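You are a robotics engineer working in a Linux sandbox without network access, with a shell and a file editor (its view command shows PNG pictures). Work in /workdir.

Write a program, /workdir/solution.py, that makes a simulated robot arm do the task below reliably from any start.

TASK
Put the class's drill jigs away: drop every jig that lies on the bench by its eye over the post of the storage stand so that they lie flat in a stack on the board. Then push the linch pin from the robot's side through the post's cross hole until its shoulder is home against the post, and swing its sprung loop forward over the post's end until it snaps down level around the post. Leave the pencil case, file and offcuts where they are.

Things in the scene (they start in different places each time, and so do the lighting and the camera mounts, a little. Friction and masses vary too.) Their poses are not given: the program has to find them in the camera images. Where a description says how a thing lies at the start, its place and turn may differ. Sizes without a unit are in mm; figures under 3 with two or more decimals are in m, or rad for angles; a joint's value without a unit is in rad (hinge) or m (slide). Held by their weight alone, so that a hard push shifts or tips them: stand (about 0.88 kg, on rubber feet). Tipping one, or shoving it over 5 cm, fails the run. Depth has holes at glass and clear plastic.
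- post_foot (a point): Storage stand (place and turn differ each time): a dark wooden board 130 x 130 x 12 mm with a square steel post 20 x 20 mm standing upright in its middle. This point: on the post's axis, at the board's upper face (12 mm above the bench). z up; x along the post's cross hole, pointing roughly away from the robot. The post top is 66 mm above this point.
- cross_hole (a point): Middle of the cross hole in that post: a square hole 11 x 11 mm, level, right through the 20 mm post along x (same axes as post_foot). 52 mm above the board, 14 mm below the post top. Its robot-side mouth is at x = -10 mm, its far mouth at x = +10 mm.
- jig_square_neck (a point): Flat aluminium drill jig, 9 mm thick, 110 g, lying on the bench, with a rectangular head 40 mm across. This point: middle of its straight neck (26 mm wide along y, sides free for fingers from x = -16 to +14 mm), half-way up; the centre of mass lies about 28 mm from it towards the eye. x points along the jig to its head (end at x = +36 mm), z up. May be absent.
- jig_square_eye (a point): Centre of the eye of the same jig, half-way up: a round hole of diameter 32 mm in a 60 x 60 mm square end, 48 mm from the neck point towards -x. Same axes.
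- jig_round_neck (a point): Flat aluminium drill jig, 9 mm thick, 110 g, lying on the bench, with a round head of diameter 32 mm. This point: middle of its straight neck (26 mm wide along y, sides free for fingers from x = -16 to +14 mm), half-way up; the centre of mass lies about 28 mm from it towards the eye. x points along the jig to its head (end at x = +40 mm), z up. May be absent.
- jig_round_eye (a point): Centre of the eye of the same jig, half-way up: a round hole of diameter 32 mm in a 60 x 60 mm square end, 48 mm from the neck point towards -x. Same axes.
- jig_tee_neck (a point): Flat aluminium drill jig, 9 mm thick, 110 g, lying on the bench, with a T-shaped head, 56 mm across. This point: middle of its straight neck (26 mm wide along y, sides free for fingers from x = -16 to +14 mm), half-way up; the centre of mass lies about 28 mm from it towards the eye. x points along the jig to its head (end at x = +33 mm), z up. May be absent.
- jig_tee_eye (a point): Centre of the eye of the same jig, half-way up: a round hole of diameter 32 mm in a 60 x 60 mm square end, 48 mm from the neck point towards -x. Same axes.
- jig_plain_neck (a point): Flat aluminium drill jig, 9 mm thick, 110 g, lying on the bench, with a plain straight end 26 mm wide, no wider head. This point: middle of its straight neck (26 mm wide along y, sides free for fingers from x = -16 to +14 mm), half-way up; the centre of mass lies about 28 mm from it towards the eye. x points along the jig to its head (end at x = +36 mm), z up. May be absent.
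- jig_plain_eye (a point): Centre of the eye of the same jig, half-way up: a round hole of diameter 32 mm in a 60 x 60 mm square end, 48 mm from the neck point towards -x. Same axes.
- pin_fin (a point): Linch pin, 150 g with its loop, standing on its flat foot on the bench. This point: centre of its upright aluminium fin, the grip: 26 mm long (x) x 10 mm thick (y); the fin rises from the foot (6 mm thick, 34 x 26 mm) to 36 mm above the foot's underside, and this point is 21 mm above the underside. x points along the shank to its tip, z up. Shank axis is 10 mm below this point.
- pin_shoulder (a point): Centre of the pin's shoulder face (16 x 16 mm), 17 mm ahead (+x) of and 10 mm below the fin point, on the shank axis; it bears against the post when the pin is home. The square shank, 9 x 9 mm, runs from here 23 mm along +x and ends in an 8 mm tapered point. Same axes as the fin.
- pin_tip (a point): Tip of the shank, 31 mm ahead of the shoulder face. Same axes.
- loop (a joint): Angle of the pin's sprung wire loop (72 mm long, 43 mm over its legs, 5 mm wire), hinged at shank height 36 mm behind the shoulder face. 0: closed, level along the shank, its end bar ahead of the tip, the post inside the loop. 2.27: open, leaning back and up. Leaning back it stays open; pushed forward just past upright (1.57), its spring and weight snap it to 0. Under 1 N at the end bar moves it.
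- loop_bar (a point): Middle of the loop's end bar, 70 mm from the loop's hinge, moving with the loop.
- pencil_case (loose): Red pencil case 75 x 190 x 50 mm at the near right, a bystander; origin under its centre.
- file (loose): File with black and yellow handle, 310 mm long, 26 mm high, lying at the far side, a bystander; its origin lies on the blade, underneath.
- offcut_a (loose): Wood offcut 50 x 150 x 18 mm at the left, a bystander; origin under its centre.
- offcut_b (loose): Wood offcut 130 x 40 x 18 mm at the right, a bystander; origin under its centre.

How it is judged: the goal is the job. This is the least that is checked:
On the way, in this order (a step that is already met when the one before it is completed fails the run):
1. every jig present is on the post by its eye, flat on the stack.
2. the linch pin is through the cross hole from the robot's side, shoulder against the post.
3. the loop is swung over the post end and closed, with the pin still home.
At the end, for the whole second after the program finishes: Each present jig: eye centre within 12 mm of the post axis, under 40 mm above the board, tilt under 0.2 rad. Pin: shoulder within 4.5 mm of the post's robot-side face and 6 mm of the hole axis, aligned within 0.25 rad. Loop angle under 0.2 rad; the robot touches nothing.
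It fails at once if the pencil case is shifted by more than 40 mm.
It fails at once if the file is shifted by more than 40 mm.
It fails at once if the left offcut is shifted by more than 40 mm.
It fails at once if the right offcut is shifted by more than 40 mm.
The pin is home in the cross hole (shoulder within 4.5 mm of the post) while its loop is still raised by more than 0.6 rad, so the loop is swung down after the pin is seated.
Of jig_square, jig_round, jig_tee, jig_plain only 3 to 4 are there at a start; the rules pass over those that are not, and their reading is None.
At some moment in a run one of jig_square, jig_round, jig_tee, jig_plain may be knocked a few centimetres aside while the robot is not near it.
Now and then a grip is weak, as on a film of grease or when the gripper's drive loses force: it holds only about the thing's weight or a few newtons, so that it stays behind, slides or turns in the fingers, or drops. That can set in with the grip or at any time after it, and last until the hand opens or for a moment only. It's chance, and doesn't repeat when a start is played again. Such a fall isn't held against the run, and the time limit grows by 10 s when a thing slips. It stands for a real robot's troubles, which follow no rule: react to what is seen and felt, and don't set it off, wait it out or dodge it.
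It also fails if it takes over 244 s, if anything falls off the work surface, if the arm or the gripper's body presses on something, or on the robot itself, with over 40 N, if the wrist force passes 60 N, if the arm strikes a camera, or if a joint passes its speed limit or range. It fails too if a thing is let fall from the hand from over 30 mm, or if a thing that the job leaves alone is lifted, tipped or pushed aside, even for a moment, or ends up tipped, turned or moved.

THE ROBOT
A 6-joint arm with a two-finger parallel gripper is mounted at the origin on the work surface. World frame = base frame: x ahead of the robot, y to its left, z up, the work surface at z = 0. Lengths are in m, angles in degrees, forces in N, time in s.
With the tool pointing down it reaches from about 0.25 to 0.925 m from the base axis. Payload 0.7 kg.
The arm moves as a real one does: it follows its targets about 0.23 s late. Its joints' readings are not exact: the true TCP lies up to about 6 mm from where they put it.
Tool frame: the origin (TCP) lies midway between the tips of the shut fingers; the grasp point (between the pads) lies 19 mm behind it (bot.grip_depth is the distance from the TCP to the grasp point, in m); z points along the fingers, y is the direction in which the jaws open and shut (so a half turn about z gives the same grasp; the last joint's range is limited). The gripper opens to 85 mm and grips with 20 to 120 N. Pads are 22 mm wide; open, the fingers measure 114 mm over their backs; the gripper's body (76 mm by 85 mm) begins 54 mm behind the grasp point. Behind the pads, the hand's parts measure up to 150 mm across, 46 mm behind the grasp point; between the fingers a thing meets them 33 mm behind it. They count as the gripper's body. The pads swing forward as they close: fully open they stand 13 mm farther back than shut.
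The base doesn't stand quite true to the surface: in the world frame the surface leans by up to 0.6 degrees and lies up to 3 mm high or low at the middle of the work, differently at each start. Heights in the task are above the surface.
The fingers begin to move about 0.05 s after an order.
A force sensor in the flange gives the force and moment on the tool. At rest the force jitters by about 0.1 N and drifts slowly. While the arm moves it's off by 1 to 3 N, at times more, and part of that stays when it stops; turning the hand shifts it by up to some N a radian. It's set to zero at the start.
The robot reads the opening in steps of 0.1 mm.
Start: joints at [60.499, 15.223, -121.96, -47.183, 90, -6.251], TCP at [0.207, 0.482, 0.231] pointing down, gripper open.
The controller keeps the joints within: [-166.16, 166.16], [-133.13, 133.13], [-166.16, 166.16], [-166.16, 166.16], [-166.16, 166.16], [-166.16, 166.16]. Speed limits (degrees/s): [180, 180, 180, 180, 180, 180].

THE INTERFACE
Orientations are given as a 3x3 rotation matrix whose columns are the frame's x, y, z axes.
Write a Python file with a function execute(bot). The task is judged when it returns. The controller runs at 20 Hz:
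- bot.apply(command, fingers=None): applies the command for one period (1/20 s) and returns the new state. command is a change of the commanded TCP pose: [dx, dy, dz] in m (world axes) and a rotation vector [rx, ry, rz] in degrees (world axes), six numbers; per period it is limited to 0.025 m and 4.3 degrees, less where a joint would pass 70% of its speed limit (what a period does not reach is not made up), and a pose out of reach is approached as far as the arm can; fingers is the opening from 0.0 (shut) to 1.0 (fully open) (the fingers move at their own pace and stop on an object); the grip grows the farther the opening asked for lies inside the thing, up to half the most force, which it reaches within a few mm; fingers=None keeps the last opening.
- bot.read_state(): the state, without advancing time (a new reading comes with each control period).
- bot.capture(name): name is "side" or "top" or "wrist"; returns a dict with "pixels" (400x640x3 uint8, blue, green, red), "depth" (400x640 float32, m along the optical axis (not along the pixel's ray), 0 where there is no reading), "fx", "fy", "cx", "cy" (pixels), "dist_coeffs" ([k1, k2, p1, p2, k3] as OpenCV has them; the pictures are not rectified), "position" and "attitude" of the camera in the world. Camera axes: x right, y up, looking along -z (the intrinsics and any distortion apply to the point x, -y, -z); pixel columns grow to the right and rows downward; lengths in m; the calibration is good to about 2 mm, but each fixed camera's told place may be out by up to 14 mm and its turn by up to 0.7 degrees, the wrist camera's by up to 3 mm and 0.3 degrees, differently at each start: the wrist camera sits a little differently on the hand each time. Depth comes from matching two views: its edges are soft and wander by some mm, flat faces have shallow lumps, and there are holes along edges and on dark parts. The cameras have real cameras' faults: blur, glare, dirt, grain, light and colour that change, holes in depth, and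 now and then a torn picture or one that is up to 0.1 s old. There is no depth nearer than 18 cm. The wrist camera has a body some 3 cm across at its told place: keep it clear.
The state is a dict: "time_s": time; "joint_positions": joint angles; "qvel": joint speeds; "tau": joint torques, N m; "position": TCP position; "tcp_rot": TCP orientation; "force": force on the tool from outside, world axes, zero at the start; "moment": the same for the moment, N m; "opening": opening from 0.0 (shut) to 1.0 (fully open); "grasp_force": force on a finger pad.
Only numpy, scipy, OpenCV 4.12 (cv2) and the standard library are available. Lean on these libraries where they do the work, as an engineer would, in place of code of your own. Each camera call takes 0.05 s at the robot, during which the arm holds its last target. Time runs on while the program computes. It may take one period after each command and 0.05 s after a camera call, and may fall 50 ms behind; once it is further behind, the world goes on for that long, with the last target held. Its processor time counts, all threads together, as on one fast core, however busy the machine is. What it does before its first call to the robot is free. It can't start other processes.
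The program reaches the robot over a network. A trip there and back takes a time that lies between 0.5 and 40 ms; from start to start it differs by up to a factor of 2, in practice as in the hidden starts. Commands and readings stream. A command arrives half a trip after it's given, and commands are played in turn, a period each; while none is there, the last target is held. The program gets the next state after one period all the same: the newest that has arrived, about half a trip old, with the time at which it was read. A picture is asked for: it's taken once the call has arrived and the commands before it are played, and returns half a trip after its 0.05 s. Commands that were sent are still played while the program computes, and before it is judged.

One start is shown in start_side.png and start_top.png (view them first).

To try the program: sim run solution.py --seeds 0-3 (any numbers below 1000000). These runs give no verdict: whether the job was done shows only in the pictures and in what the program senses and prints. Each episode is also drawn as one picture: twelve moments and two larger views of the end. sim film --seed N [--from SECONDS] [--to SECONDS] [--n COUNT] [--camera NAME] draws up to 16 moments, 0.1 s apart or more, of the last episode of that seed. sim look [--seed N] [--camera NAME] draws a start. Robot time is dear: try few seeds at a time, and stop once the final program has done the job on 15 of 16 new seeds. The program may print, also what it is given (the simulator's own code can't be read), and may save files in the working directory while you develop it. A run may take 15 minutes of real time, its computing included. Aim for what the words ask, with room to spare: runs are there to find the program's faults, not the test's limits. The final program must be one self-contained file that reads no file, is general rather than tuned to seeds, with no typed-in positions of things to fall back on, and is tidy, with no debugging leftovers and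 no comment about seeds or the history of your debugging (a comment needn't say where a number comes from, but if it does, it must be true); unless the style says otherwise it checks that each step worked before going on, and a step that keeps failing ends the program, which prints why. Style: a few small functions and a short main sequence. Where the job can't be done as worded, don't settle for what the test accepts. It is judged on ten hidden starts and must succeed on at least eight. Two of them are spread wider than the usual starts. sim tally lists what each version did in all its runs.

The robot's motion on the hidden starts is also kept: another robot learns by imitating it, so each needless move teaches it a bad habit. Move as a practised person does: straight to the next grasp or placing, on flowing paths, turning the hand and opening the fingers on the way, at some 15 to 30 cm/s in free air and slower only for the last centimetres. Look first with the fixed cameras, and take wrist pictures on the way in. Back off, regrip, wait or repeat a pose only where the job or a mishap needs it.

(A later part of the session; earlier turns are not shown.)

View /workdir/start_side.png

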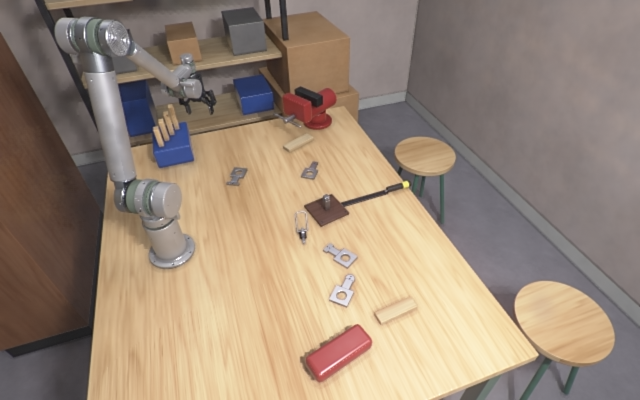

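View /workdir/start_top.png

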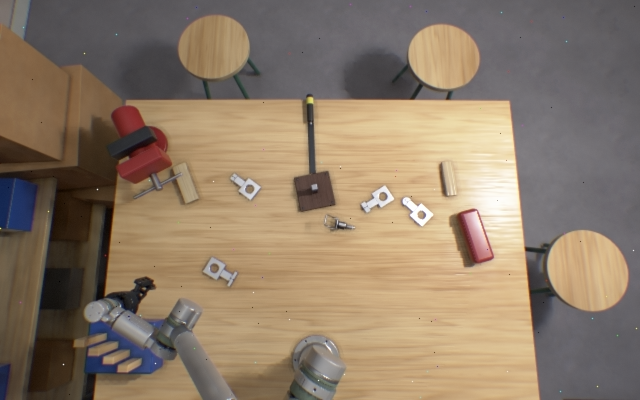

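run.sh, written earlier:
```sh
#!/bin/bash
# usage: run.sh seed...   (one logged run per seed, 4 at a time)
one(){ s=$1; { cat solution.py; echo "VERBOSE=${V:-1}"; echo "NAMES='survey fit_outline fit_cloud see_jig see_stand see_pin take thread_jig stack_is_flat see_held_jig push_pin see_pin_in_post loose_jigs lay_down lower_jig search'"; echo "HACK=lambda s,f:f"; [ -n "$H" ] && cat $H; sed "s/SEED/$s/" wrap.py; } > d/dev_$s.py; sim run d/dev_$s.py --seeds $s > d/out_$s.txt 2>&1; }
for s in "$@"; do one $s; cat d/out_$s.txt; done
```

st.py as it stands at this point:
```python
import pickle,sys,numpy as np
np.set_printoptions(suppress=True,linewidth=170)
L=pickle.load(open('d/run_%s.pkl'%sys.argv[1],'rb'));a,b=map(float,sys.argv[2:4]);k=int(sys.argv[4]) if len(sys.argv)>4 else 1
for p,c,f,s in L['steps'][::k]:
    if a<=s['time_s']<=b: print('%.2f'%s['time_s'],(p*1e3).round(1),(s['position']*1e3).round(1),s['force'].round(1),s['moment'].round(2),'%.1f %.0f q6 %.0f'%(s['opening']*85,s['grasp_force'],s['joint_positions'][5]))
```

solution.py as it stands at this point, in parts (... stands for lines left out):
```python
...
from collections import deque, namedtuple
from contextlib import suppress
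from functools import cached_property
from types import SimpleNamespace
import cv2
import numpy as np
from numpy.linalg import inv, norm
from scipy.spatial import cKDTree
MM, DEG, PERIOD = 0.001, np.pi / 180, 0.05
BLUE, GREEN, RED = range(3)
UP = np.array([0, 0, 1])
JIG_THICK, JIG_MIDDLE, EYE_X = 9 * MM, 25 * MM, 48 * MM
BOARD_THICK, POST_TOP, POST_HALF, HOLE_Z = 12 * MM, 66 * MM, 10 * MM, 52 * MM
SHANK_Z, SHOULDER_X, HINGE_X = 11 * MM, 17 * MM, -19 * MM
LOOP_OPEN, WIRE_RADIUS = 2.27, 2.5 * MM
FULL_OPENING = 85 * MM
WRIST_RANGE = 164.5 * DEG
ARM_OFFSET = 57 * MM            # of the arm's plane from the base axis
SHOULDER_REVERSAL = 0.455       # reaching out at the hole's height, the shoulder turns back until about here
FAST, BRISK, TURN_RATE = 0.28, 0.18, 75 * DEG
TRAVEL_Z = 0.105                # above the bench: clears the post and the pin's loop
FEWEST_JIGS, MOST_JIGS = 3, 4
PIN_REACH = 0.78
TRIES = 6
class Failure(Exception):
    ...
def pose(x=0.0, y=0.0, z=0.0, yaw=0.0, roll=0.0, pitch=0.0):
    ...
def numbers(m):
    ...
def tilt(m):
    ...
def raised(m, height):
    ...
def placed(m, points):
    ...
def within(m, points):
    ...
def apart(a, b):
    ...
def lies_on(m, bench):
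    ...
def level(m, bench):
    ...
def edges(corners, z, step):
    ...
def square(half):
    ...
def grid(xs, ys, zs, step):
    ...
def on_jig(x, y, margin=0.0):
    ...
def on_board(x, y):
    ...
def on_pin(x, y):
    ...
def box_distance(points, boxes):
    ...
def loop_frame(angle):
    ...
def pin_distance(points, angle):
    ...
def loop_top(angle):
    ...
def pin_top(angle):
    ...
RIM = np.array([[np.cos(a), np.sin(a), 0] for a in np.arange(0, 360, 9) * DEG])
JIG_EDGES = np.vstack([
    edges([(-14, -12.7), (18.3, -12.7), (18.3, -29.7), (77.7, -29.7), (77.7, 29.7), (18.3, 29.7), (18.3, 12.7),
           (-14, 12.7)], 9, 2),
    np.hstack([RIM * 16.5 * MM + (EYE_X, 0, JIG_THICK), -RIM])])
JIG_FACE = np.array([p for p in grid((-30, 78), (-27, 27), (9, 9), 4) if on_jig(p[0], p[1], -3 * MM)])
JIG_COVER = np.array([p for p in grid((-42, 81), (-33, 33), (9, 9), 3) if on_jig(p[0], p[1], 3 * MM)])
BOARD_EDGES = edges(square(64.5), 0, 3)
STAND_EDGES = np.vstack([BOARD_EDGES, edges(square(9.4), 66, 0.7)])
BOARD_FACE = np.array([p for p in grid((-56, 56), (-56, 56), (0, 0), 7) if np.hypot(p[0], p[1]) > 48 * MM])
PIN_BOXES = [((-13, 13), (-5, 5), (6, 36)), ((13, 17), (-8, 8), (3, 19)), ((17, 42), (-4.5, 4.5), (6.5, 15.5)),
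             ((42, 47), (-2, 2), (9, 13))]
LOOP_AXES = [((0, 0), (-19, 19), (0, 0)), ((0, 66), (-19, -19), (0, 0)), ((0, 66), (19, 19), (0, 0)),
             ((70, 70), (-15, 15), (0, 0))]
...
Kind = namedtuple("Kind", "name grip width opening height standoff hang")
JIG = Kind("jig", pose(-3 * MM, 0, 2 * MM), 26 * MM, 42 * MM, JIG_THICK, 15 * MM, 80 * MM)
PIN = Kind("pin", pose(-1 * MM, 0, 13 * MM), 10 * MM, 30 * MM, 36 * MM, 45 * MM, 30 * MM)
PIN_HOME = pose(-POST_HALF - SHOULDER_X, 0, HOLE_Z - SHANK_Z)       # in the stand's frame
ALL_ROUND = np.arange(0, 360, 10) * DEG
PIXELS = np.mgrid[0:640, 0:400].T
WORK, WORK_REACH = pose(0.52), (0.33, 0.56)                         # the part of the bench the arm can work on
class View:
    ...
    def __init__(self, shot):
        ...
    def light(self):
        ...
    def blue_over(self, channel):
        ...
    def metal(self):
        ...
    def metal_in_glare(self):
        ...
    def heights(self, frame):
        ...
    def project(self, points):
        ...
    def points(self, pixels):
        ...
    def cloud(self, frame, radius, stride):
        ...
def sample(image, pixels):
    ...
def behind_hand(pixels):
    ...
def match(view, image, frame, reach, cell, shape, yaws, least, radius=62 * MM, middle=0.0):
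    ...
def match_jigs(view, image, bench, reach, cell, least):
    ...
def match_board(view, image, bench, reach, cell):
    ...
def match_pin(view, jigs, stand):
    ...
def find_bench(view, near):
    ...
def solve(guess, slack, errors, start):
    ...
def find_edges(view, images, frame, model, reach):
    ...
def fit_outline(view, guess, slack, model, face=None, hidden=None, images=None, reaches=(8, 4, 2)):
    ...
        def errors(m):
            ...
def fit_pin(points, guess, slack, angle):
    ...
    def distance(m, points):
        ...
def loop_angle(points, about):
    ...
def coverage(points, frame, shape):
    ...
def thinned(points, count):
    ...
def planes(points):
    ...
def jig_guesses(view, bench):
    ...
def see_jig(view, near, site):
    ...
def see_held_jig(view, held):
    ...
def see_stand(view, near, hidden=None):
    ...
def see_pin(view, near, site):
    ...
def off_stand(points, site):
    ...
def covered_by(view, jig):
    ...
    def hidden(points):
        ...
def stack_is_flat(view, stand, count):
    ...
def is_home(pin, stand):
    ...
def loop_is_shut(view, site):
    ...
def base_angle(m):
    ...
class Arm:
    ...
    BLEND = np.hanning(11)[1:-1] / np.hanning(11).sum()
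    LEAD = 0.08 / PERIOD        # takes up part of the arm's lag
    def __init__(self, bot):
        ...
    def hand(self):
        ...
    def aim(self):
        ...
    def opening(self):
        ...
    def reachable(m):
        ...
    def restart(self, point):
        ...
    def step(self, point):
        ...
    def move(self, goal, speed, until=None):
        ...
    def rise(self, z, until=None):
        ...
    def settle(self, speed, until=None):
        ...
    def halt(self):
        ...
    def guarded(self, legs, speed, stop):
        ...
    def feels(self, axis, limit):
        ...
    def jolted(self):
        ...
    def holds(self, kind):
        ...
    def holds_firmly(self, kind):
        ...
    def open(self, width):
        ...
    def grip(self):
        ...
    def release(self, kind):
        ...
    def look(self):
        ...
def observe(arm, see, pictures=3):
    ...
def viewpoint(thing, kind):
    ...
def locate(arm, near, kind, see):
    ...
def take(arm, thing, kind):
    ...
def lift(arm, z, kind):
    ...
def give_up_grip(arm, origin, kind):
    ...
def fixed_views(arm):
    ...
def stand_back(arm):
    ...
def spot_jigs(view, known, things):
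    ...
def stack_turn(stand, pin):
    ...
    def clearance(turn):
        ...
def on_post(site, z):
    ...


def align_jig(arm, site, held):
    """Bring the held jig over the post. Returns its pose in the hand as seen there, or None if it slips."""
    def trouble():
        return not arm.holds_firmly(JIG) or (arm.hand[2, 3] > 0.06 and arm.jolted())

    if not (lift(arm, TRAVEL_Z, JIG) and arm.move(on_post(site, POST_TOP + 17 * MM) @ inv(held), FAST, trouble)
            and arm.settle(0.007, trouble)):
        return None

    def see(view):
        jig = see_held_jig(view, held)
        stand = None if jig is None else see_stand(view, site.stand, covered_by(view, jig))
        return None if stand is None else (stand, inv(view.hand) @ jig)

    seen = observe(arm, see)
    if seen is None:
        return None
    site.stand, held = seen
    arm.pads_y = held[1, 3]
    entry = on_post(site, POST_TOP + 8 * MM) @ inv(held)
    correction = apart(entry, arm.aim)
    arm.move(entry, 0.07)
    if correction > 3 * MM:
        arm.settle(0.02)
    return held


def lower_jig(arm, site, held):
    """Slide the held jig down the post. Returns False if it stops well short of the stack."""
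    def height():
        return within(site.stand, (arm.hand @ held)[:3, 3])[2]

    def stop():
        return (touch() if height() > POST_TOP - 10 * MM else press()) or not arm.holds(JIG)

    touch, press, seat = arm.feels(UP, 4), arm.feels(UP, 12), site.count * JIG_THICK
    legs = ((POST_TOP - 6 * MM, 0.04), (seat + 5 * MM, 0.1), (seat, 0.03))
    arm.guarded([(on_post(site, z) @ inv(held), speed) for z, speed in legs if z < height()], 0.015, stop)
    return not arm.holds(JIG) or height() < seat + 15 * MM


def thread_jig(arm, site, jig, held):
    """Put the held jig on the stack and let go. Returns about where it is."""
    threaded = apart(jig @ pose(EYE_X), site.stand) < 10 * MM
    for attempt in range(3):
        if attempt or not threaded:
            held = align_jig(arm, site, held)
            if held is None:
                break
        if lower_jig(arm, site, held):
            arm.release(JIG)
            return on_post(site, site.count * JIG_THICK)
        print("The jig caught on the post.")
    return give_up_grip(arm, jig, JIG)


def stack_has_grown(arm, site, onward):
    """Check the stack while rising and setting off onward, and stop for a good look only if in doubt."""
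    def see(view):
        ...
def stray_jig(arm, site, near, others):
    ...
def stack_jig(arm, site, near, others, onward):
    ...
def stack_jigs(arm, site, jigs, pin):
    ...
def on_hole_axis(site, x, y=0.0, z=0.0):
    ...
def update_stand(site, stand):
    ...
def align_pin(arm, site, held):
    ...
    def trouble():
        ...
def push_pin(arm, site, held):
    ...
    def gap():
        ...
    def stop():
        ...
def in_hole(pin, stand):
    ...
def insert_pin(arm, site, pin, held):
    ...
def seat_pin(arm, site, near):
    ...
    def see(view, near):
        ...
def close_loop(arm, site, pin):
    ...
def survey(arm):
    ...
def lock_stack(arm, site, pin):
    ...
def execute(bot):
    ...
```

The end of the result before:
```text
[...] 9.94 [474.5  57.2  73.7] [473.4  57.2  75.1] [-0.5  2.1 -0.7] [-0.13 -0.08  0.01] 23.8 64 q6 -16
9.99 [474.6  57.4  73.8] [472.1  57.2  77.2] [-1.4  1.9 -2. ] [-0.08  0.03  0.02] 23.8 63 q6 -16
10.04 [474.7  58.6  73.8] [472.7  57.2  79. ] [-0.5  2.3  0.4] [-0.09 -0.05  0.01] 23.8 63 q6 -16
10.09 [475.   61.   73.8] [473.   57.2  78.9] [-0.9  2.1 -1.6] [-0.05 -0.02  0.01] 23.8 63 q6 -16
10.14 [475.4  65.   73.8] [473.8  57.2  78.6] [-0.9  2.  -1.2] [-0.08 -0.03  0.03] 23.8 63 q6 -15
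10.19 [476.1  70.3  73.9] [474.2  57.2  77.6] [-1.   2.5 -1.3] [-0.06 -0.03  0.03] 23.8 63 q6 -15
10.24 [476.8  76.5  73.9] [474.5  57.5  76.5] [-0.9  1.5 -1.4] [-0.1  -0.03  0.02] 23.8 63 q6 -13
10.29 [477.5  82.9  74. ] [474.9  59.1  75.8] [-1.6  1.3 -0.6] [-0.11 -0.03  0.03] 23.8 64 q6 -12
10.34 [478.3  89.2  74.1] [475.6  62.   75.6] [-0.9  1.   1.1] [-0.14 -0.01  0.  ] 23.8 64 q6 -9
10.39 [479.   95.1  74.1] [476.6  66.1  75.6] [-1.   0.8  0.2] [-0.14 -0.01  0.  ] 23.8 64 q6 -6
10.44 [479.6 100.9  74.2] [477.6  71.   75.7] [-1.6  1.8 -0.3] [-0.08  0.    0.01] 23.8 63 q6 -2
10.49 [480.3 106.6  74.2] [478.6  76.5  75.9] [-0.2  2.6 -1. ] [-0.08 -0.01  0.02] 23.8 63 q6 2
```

```bash
cd /workdir && cat > t17.py <<'E'
exec(open('solution.py').read())
import pickle,sys
np.set_printoptions(suppress=True,linewidth=170)
for sd in sys.argv[1:]:
    L=pickle.load(open('d/run_%s.pkl'%sd,'rb'));S=L['steps'];T=np.array([s[3]['time_s'] for s in S]);P=np.array([s[3]['position'] for s in S]);C=np.array([s[0] for s in S]);F=np.array([s[3]['force'] for s in S])
    for name,t,ci,a,r in L['calls']:
        if name=='see_stand' and r is not None: st,t0=r,t
        if name=='lower_jig':
            k=np.where((T>t0)&(T<=t))[0];h=(P[k,2]+a[2][2,3]-st[2,3]-POST_TOP)*1e3
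            i=k[np.argmin(abs(h+3))];u=C[i,:2]/norm(C[i,:2]);R=np.array([u,(-u[1],u[0])]);c0=C[k[np.argmin(abs(C[k,2]-P[i,2]))]]
            e=(P[k,:2]-c0[:2])@R.T*1e3;f=lambda j:np.interp([-16,-12,-8,-4,0,4,8,15,25],-h,e[:,j]).round(1)
            print(sd,r,'corr',(-e[0]).round(0),'rad',f(0),'tan',f(1)[3:7],'F %.0f'%abs(F[k]-F[k[0]])[h>-15].max())
E
python3 t17.py 10 11 12 13 100 101 105 108 109 110 112 113 200 203
```

```text
10 True corr [ 1. -9.] rad [-0.3 -0.  -0.   1.1  2.1  2.4  2.1  1.3  0.5] tan [ 0.1  0.  -0.1 -0. ] F 1
10 True corr [-0. -0.] rad [-1.  -0.3 -0.3 -1.  -0.6  0.3  1.1  2.1  1.8] tan [-1.8 -1.1 -0.6 -0.3] F 1
10 True corr [ 1. -0.] rad [-0.7 -0.1  0.2 -0.4 -0.2  0.9  1.9  2.5  1.3] tan [0.5 0.4 0.3 0.2] F 1
10 True corr [-2.  1.] rad [ 1.5  1.   0.5 -0.4  0.3  1.4  2.2  2.4  0.9] tan [0.6 0.4 0.3 0.2] F 1
11 True corr [14. -3.] rad [-5.6 -2.4 -0.1  0.8  1.8  2.6  2.5  1.7  0.9] tan [-0.8 -0.9 -1.  -0.7] F 1
11 True corr [ 1. -2.] rad [ 0.3  0.4  0.5 -0.2 -0.1  1.   1.8  2.6  1.8] tan [0.5 0.3 0.2 0.1] F 1
11 True corr [-1.  1.] rad [ 1.4  0.9 -0.  -0.4  0.5  1.4  2.2  2.7  1.5] tan [0.4 0.3 0.2 0.1] F 1
11 True corr [-1. -0.] rad [-1.  -1.  -0.5 -1.  -0.9 -0.   0.8  1.7  2.1] tan [0.5 0.5 0.4 0.4] F 1
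12 True corr [ -3. -10.] rad [ 2.6  1.2 -0.   1.   2.   2.5  2.1  1.4  0.8] tan [0.2 0.1 0.  0.1] F 1
12 True corr [ 1. -1.] rad [-1.8 -1.4 -1.2 -1.4 -0.8  0.1  0.9  1.9  2.5] tan [-1.1 -1.3 -1.4 -1.1] F 2
12 True corr [-0. -0.] rad [ 0.4  0.2 -0.5 -0.5  0.5  1.5  2.4  2.7  1.5] tan [0.4 0.3 0.2 0.1] F 1
12 True corr [-2.  0.] rad [1.3 0.6 0.3 0.3 0.8 1.2 1.1 0.7 0.2] tan [0.3 0.2 0.2 0.2] F 1
13 True corr [-11. -11.] rad [8.5 4.  0.6 0.5 0.3 0.3 0.3 0.3 0. ] tan [0.3 0.3 0.3 0.3] F 1
13 True corr [-2. -1.] rad [ 1.5  1.   0.7  0.3  0.2  0.3  0.3  0.2 -0. ] tan [-1.2 -0.6 -0.3 -0.1] F 1
13 True corr [1. 1.] rad [-1.3 -1.8 -1.3 -0.8 -0.2  0.6  1.4  2.4  2. ] tan [0.6 0.5 0.3 0.2] F 1
100 True corr [ 7. 19.] rad [-3.6 -1.4 -0.1  1.   2.   2.5  2.2  1.4  0.6] tan [ 0.1  0.  -0.   0. ] F 1
100 True corr [ 1. -1.] rad [-1.4 -0.7 -0.6 -1.1 -0.7  0.2  1.   2.   2. ] tan [-0.6 -0.6 -0.7 -0.8] F 1
100 True corr [-2.  0.] rad [ 1.3  0.3 -0.2 -0.2  0.3  1.   1.5  1.4  0.5] tan [0.2 0.2 0.1 0.1] F 1
101 True corr [3. 1.] rad [-1.5 -0.7 -0.   0.4  1.3  2.1  2.5  1.9  1.1] tan [0.3 0.2 0.1 0.1] F 1
101 True corr [-0.  1.] rad [0.9 2.5 2.2 1.4 0.9 0.8 0.8 0.6 0.4] tan [0.3 0.3 0.3 0.3] F 1
101 True corr [ 1. -1.] rad [1.  2.4 1.6 0.9 0.7 0.7 0.7 0.5 0.3] tan [0.5 0.4 0.4 0.4] F 1
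105 True corr [-12. -22.] rad [ 7.6  3.4 -0.1 -0.1  0.   0.1  0.2  0.2 -0.1] tan [0.3 0.3 0.3 0.3] F 1
105 True corr [-1. -1.] rad [ 0.7  0.5 -0.3 -0.1  1.   2.1  2.4  2.   1.2] tan [-0.9 -1.1 -1.2 -1.2] F 1
105 True corr [0. 0.] rad [ 0.2  0.1 -0.5 -0.4  0.6  1.7  2.6  2.5  1.2] tan [0.5 0.4 0.2 0.1] F 1
105 True corr [-0.  0.] rad [ 0.6  0.6  0.4 -0.4  0.3  1.5  2.5  2.5  1. ] tan [0.5 0.4 0.2 0.1] F 1
108 True corr [-3. 10.] rad [ 2.4  1.2 -0.   0.5  1.4  2.2  2.4  1.7  0.9] tan [0.2 0.1 0.1 0.2] F 1
108 True corr [-0. -1.] rad [ 0.4  0.4  0.3 -0.1 -0.6  0.4  1.2  2.1  2.1] tan [-1.6 -0.8 -0.3 -0.1] F 1
108 True corr [0. 0.] rad [-0.2  0.   0.1 -0.2 -0.7  0.3  1.1  2.1  2.1] tan [0.6 0.6 0.4 0.3] F 1
109 True corr [ 9. 17.] rad [-9.4 -4.1 -0.1  0.9  2.   2.4  2.1  1.6  1. ] tan [0.2 0.1 0.1 0.1] F 2
109 True corr [-1. -1.] rad [1.4 1.  0.9 0.9 0.6 0.5 0.5 0.5 0.2] tan [-1.8 -1.2 -0.7 -0.5] F 1
109 True corr [-1. -1.] rad [0.7 0.  0.1 0.6 1.5 2.5 2.7 2.  1.1] tan [0.3 0.2 0.1 0.1] F 1
110 True corr [22. -2.] rad [-15.8  -7.4  -0.1   0.5   1.5   2.4   2.6   2.    1.2] tan [ 0.2  0.1 -0.  -0. ] F 1
110 True corr [-0. -0.] rad [-0.2 -0.1  0.2  0.7  1.5  2.4  2.7  2.   1.2] tan [0.2 0.2 0.1 0.1] F 1
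110 True corr [ 1. -1.] rad [-0.8 -0.3 -0.2 -0.8 -0.3  0.8  1.7  2.6  2.1] tan [0.3 0.3 0.2 0.2] F 2
112 True corr [ -5. -20.] rad [2.7 1.3 0.5 0.4 0.3 0.4 0.4 0.4 0.3] tan [0.3 0.3 0.3 0.3] F 1
112 True corr [-3. -0.] rad [2.5 1.8 1.1 0.7 0.5 0.5 0.5 0.5 0.3] tan [0.2 0.2 0.2 0.2] F 1
112 True corr [-1.  1.] rad [ 1.2  0.7 -0.2 -0.3  0.6  1.7  2.5  2.6  1.6] tan [ 0.3  0.2  0.1 -0. ] F 1
112 True corr [-0.  0.] rad [-0.8 -1.1 -0.7 -1.2 -0.8  0.2  1.   2.2  2.2] tan [0.9 0.9 0.9 0.8] F 1
113 True corr [-12.  -7.] rad [11.   5.1  0.  -0.   0.1  0.2  0.2  0.2  0. ] tan [0.3 0.3 0.3 0.3] F 1
113 True corr [-0. -1.] rad [-0.2 -0.9 -1.4 -1.3 -0.8  0.   0.8  1.9  2.4] tan [-1.9 -1.4 -0.8 -0.6] F 1
113 True corr [0. 1.] rad [-0.3  1.2  0.9  0.6  0.4  0.4  0.4  0.3  0. ] tan [0.6 0.7 0.7 0.7] F 2
200 False corr [ 8. 13.] rad [-6.3 -3.   0.7  2.   3.6  4.5  4.5  4.5  4.5] tan [-0.1 -0.3 -0.3 -0.3] F 17
200 True corr [ 2. -0.] rad [-1.8 -1.5 -0.6 -0.   1.1  2.4  2.8  2.8  2.8] tan [-0.8 -0.4 -0.3 -0.2] F 2
200 True corr [-3. -0.] rad [2.7 1.8 1.1 0.6 0.4 0.4 0.5 0.5 0.4] tan [-0.7 -0.3 -0.1  0. ] F 1
200 True corr [-1. -0.] rad [ 0.7 -0.6 -1.3 -1.2 -0.2  1.   1.9  2.2  2. ] tan [0.6 0.5 0.2 0.1] F 1
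200 True corr [-2. -0.] rad [2.1 1.5 0.9 0.5 0.4 0.4 0.5 0.5 0.2] tan [0.4 0.4 0.3 0.3] F 1
203 False corr [  4. -22.] rad [-1.8 -0.7 -0.2  1.1  2.5  3.7  3.7  3.7  3.7] tan [ 0.2  0.1 -0.1 -0.1] F 19
203 True corr [ 1. -2.] rad [-0.8 -0.9 -1.  -1.2 -0.5  0.4  1.3  2.3  2.3] tan [-0.4 -0.6 -0.8 -0.9] F 3
203 True corr [-0.  1.] rad [-0.9 -1.1 -1.  -1.3 -0.6  0.3  1.2  2.4  2.4] tan [-1.1 -0.6 -0.3 -0.2] F 1
203 True corr [1. 0.] rad [-0.8  0.1  0.6  1.4  2.4  2.5  2.   1.4  0.8] tan [0.4 0.2 0.1 0.1] F 1
203 True corr [ 0. -0.] rad [-1.  -1.8 -1.5 -0.9 -0.3  0.5  1.3  2.4  2.1] tan [0.6 0.5 0.3 0.2] F 1
```

```bash
cd /workdir && python3 - <<'E'
exec(open('ed.py').read())
rep('''    """Bring the held jig over the post. Returns its pose in the hand as seen there, or None if it slips."""
''','''    """Bring the held jig over the post. Returns its pose in the hand as seen there, or None if it slips.
    Joints stick when they reverse, so it comes from a little beyond, with the elbow already folding for the descent."""
    def beyond(held):
        out = 7 * MM * site.stand[:2, 3] / norm(site.stand[:2, 3])
        return pose(*out) @ on_post(site, POST_TOP + 20 * MM) @ inv(held)

''')
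rep('''    if not (lift(arm, TRAVEL_Z, JIG) and arm.move(on_post(site, POST_TOP + 17 * MM) @ inv(held), FAST, trouble)
            and arm.settle(0.007, trouble)):
''','''    if not (lift(arm, TRAVEL_Z, JIG) and arm.move(beyond(held), FAST, trouble) and arm.settle(0.007, trouble)):
''')
cut('''    entry = on_post(site, POST_TOP + 8''','def lower_jig(','''    far_off = apart(beyond(held), arm.aim) > 3 * MM
    if far_off:
        arm.move(beyond(held), 0.1)
    arm.move(on_post(site, POST_TOP + 8 * MM) @ inv(held), 0.07)
    if far_off:
        arm.settle(0.03)
    return held


''')
rep('''        print("The jig caught on the post.")
''','''        print("The jig caught on the post.")
        arm.rise(TRAVEL_Z)
        arm.settle(0.05)
    if not threaded and arm.holds(JIG) and apart(arm.hand @ pose(EYE_X), site.stand) < 40 * MM:
        arm.rise(site.stand[2, 3] + POST_TOP + JIG.hang)      # a sagging jig may have hooked the post
        arm.settle(0.05)
''')
save()
E
awk 'length>120' solution.py; V=0 ./run.sh 200 203 110 | grep -v "c[0-9]* "; python3 t17.py 200 203 110;  python3 t15.py 200 203 110| grep fit-grip
```

```text
seed 200: ran (58.59 s, 0.38 s of it while the program computed)
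  peaks (forces smoothed over 0.04 s; joint_speed as a share of its limit): {'wrist_N': 12.6, 'joint_speed': 0.59}
  printed:
    The grip on the jig gave way at lift-off: gripping again.
    The grip on the pin gave way at lift-off: gripping again.
    The pin caught at the hole.
    Done: 4 jigs stacked, pin home, loop shut.
seed 200 drawn, picture: /workdir/pics/film_67_200.png
1 run
seed 203: ran (58.8 s, 0.35 s of it while the program computed)
  peaks (forces smoothed over 0.04 s; joint_speed as a share of its limit): {'wrist_N': 14.13, 'joint_speed': 0.48}
  printed:
    Done: 4 jigs stacked, pin home, loop shut.
seed 203 drawn, picture: /workdir/pics/film_68_203.png
1 run
seed 110: ran (41.36 s, 0.38 s of it while the program computed)
  peaks (forces smoothed over 0.04 s; joint_speed as a share of its limit): {'wrist_N': 8.21, 'joint_speed': 0.56}
  printed:
    Done: 3 jigs stacked, pin home, loop shut.
seed 110 drawn, picture: /workdir/pics/film_69_110.png
1 run
200 True corr [ 1. 13.] rad [4.6 4.3 0.7 0.5 0.4 0.4 0.4 0.5 0.4] tan [0.2 0.3 0.3 0.3] F 1
200 True corr [-7. -2.] rad [5.1 3.2 1.8 1.4 1.4 1.3 1.2 1.1 1.1] tan [0.  0.1 0.2 0.2] F 1
200 True corr [-10.  -0.] rad [5.7 3.2 1.4 0.5 0.4 0.6 0.7 0.7 0.6] tan [0.4 0.3 0.3 0.3] F 1
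200 True corr [-9. -1.] rad [4.9 2.8 1.4 0.7 0.6 0.6 0.6 0.6 0.3] tan [0.4 0.3 0.3 0.2] F 1
203 True corr [ -3. -23.] rad [5.2 3.3 0.7 0.5 0.4 0.4 0.5 0.5 0.3] tan [0.3 0.3 0.3 0.3] F 2
203 True corr [-7. -1.] rad [4.2 2.6 1.3 0.7 0.5 0.5 0.5 0.5 0.3] tan [-0.6 -0.7 -0.7 -0.7] F 1
203 True corr [-6.  0.] rad [4.9 4.5 2.9 1.6 1.1 0.9 0.8 0.7 0.3] tan [0.3 0.3 0.3 0.2] F 1
203 True corr [-7. -1.] rad [3.7 2.2 1.1 0.6 0.5 0.5 0.5 0.4 0. ] tan [2.3 1.9 1.3 1. ] F 1
110 True corr [16. -2.] rad [2.4 2.6 1.  0.7 0.5 0.5 0.5 0.5 0.4] tan [0.2 0.2 0.2 0.2] F 1
110 True corr [-8.  0.] rad [6.7 4.4 2.4 1.3 0.9 0.8 0.8 0.7 0.6] tan [2.3 2.  1.4 1. ] F 1
110 True corr [-6. -1.] rad [5.8 4.1 2.4 1.3 1.  0.9 0.9 0.8 0.6] tan [2.3 1.7 1.2 0.9] F 1
200 fit-grip [0. 0. 0.] err@30 [0.4 0.4] @24 [0.3 0.4] @12 [0.3 0.4] Fmin [-10.2  -1.1  -0. ] Fmax [0.3 0.4 8.7] gap 23.9 [-1.  7.]
200 fit-grip [ 0.   0.3 -2. ] err@30 [0.2 0.5] @24 [0.2 0.6] @12 [0.2 0.5] Fmin [-0.3 -0.5 -0.4] Fmax [0.7 0.8 0.7] gap 1.1 [-0.9  0.7]
203 fit-grip [0. 0. 0.] err@30 [0.2 0.9] @24 [0.2 0.6] @12 [0.2 0.6] Fmin [-0.1 -0.4 -0.3] Fmax [0.6 0.6 0.7] gap -0.8 [0.6 4.1]
110 fit-grip [0. 0. 0.] err@30 [0.5 0.9] @24 [0.3 0.6] @12 [0.3 0.6] Fmin [-0.3 -0.4 -0.6] Fmax [0.5 0.5 0.3] gap 0.4 [-0.8  4.7]
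```

```bash
cd /workdir && t=$(grep take d/out_200.txt | tail -1 | awk '{print $1}'); python3 st.py 200 $(python3 -c "print($t-.2,$t+1.3)"); t=$(grep take d/out_200.txt | head -1 | awk '{print $1}');  grep -B1 "jig gave" d/out_200.txt
```

```text
43.08 [454.7 125.3   9.5] [454.8 125.5  10.1] [-0.1  0.7 -0.2] [ 0.01  0.01 -0.02] 25.3 0 q6 31
43.12 [454.7 125.3   9.5] [454.9 125.5  10.1] [-0.1  0.6 -0.2] [ 0.    0.01 -0.  ] 18.0 0 q6 31
43.17 [454.7 125.3   9.5] [455.  125.3  10.2] [ 0.5 -6.8  0.9] [-0.7   0.04  0.  ] 10.6 1 q6 31
43.23 [454.7 125.3   9.5] [455.3 125.4  10.4] [-0.5 -0.  -0.4] [-0.02  0.08  0.  ] 8.7 61 q6 31
43.27 [454.7 125.3   9.5] [455.3 125.4  10.4] [0.2 0.1 0.2] [-0.01  0.02  0.  ] 8.7 61 q6 31
43.33 [454.7 125.3   9.9] [455.3 125.4  10.4] [0.3 0.4 0.3] [-0.01  0.01 -0.02] 8.7 61 q6 31
43.38 [454.7 125.3  11.5] [455.3 125.4  10.4] [ 0.2 -0.2  0. ] [-0.02 -0.02  0.01] 8.7 61 q6 31
43.42 [454.7 125.3  14.8] [455.3 125.4  10.4] [ 0.2  0.  -1.6] [-0.02 -0.03 -0.02] 9.1 47 q6 31
43.48 [454.7 125.3  20.3] [455.3 125.4  10.4] [ 0.2  0.4 -0.7] [-0.   -0.01 -0.01] 9.6 15 q6 31
43.52 [455.3 125.4  10.4] [455.  125.3  10.2] [0.7 0.6 0.7] [ 0.03 -0.1  -0.01] 9.8 12 q6 31
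43.58 [455.3 125.4  10.4] [454.3 125.2  10.7] [-0.1  0.6 -1.7] [ 0.02  0.01 -0.  ] 9.8 11 q6 31
43.62 [455.3 125.4  10.4] [454.7 125.3  11.9] [0.1 0.1 0.4] [ 0.01 -0.04 -0.01] 14.4 0 q6 31
43.67 [455.3 125.4  10.4] [454.7 125.3  12. ] [-0.4  0.1 -0.6] [ 0.01  0.03 -0.  ] 21.7 0 q6 31
43.73 [455.3 125.4  10.3] [454.7 125.3  12. ] [-0.1  0.3 -0.1] [ 0.03 -0.01 -0.  ] 28.8 0 q6 31
43.77 [455.2 125.4  10.2] [454.7 125.3  12. ] [-0.1  0.1 -0.2] [ 0.01 -0.02 -0.01] 30.0 0 q6 31
43.83 [455.  125.3  10. ] [454.9 125.3  12.1] [-0.1  0.3 -0.6] [ 0.03  0.   -0.01] 25.3 0 q6 31
43.88 [454.9 125.3   9.8] [455.2 125.5  12.4] [-0.3  0.3 -0.4] [ 0.03  0.   -0.02] 18.0 0 q6 31
43.92 [454.8 125.3   9.6] [455.4 125.4  12.4] [-1.9 -2.6  2.1] [-0.59  0.34 -0.01] 10.6 2 q6 31
43.98 [454.7 125.2   9.4] [456.  125.7  12.6] [-0.8  0.2  3.5] [-0.08  0.18 -0.01] 8.6 61 q6 31
44.02 [454.7 125.2   9.4] [456.3 125.7  12.6] [-2.9  0.   9.3] [-0.1   0.61 -0.03] 8.6 62 q6 31
44.08 [454.7 125.2   9.8] [456.5 125.7  12.6] [-3.1  0.2 11.1] [-0.11  0.69 -0.01] 8.6 63 q6 31
44.12 [454.7 125.2  11.4] [456.6 125.8  12.6] [-3.4 -0.  11.9] [-0.11  0.76 -0.03] 8.6 63 q6 31
44.17 [454.7 125.3  14.8] [456.6 125.8  12.6] [-3.3  0.1 11.4] [-0.12  0.74 -0.02] 8.6 63 q6 31
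44.23 [454.7 125.3  20.3] [456.6 125.8  12.6] [-3.2 -0.  11.6] [-0.11  0.73 -0.03] 8.6 63 q6 31
44.27 [454.7 125.3  27.5] [456.6 125.8  12.6] [-1.5  0.2  8.8] [-0.05  0.45 -0.01] 8.6 62 q6 31
44.33 [454.7 125.3  36. ] [455.7 125.6  12.7] [ 0.   0.4 -2.6] [ 0.01  0.01 -0.01] 8.6 61 q6 31
44.38 [454.7 125.3  44.8] [454.8 125.5  14.3] [-0.1  0.5 -4. ] [ 0.02  0.02 -0.03] 8.6 61 q6 31
44.42 [454.7 125.3  53.5] [454.9 125.5  18.6] [ 0.2  0.1 -3.1] [ 0.   -0.01 -0.01] 8.6 61 q6 31
44.48 [454.5 124.6  61.2] [455.4 125.6  24.7] [ 0.3  0.9 -3.2] [ 0.03 -0.01 -0.01] 8.6 61 q6 31
44.52 [453.4 122.2  67.5] [455.9 125.6  31.9] [ 0.1  0.2 -3. ] [ 0.01 -0.03  0.01] 8.6 61 q6 31
     34.84 c13 take [2.4, 2.4, -3.3, 0.0, -0.0, 0.0] 34ms
    The grip on the jig gave way at lift-off: gripping again.
```

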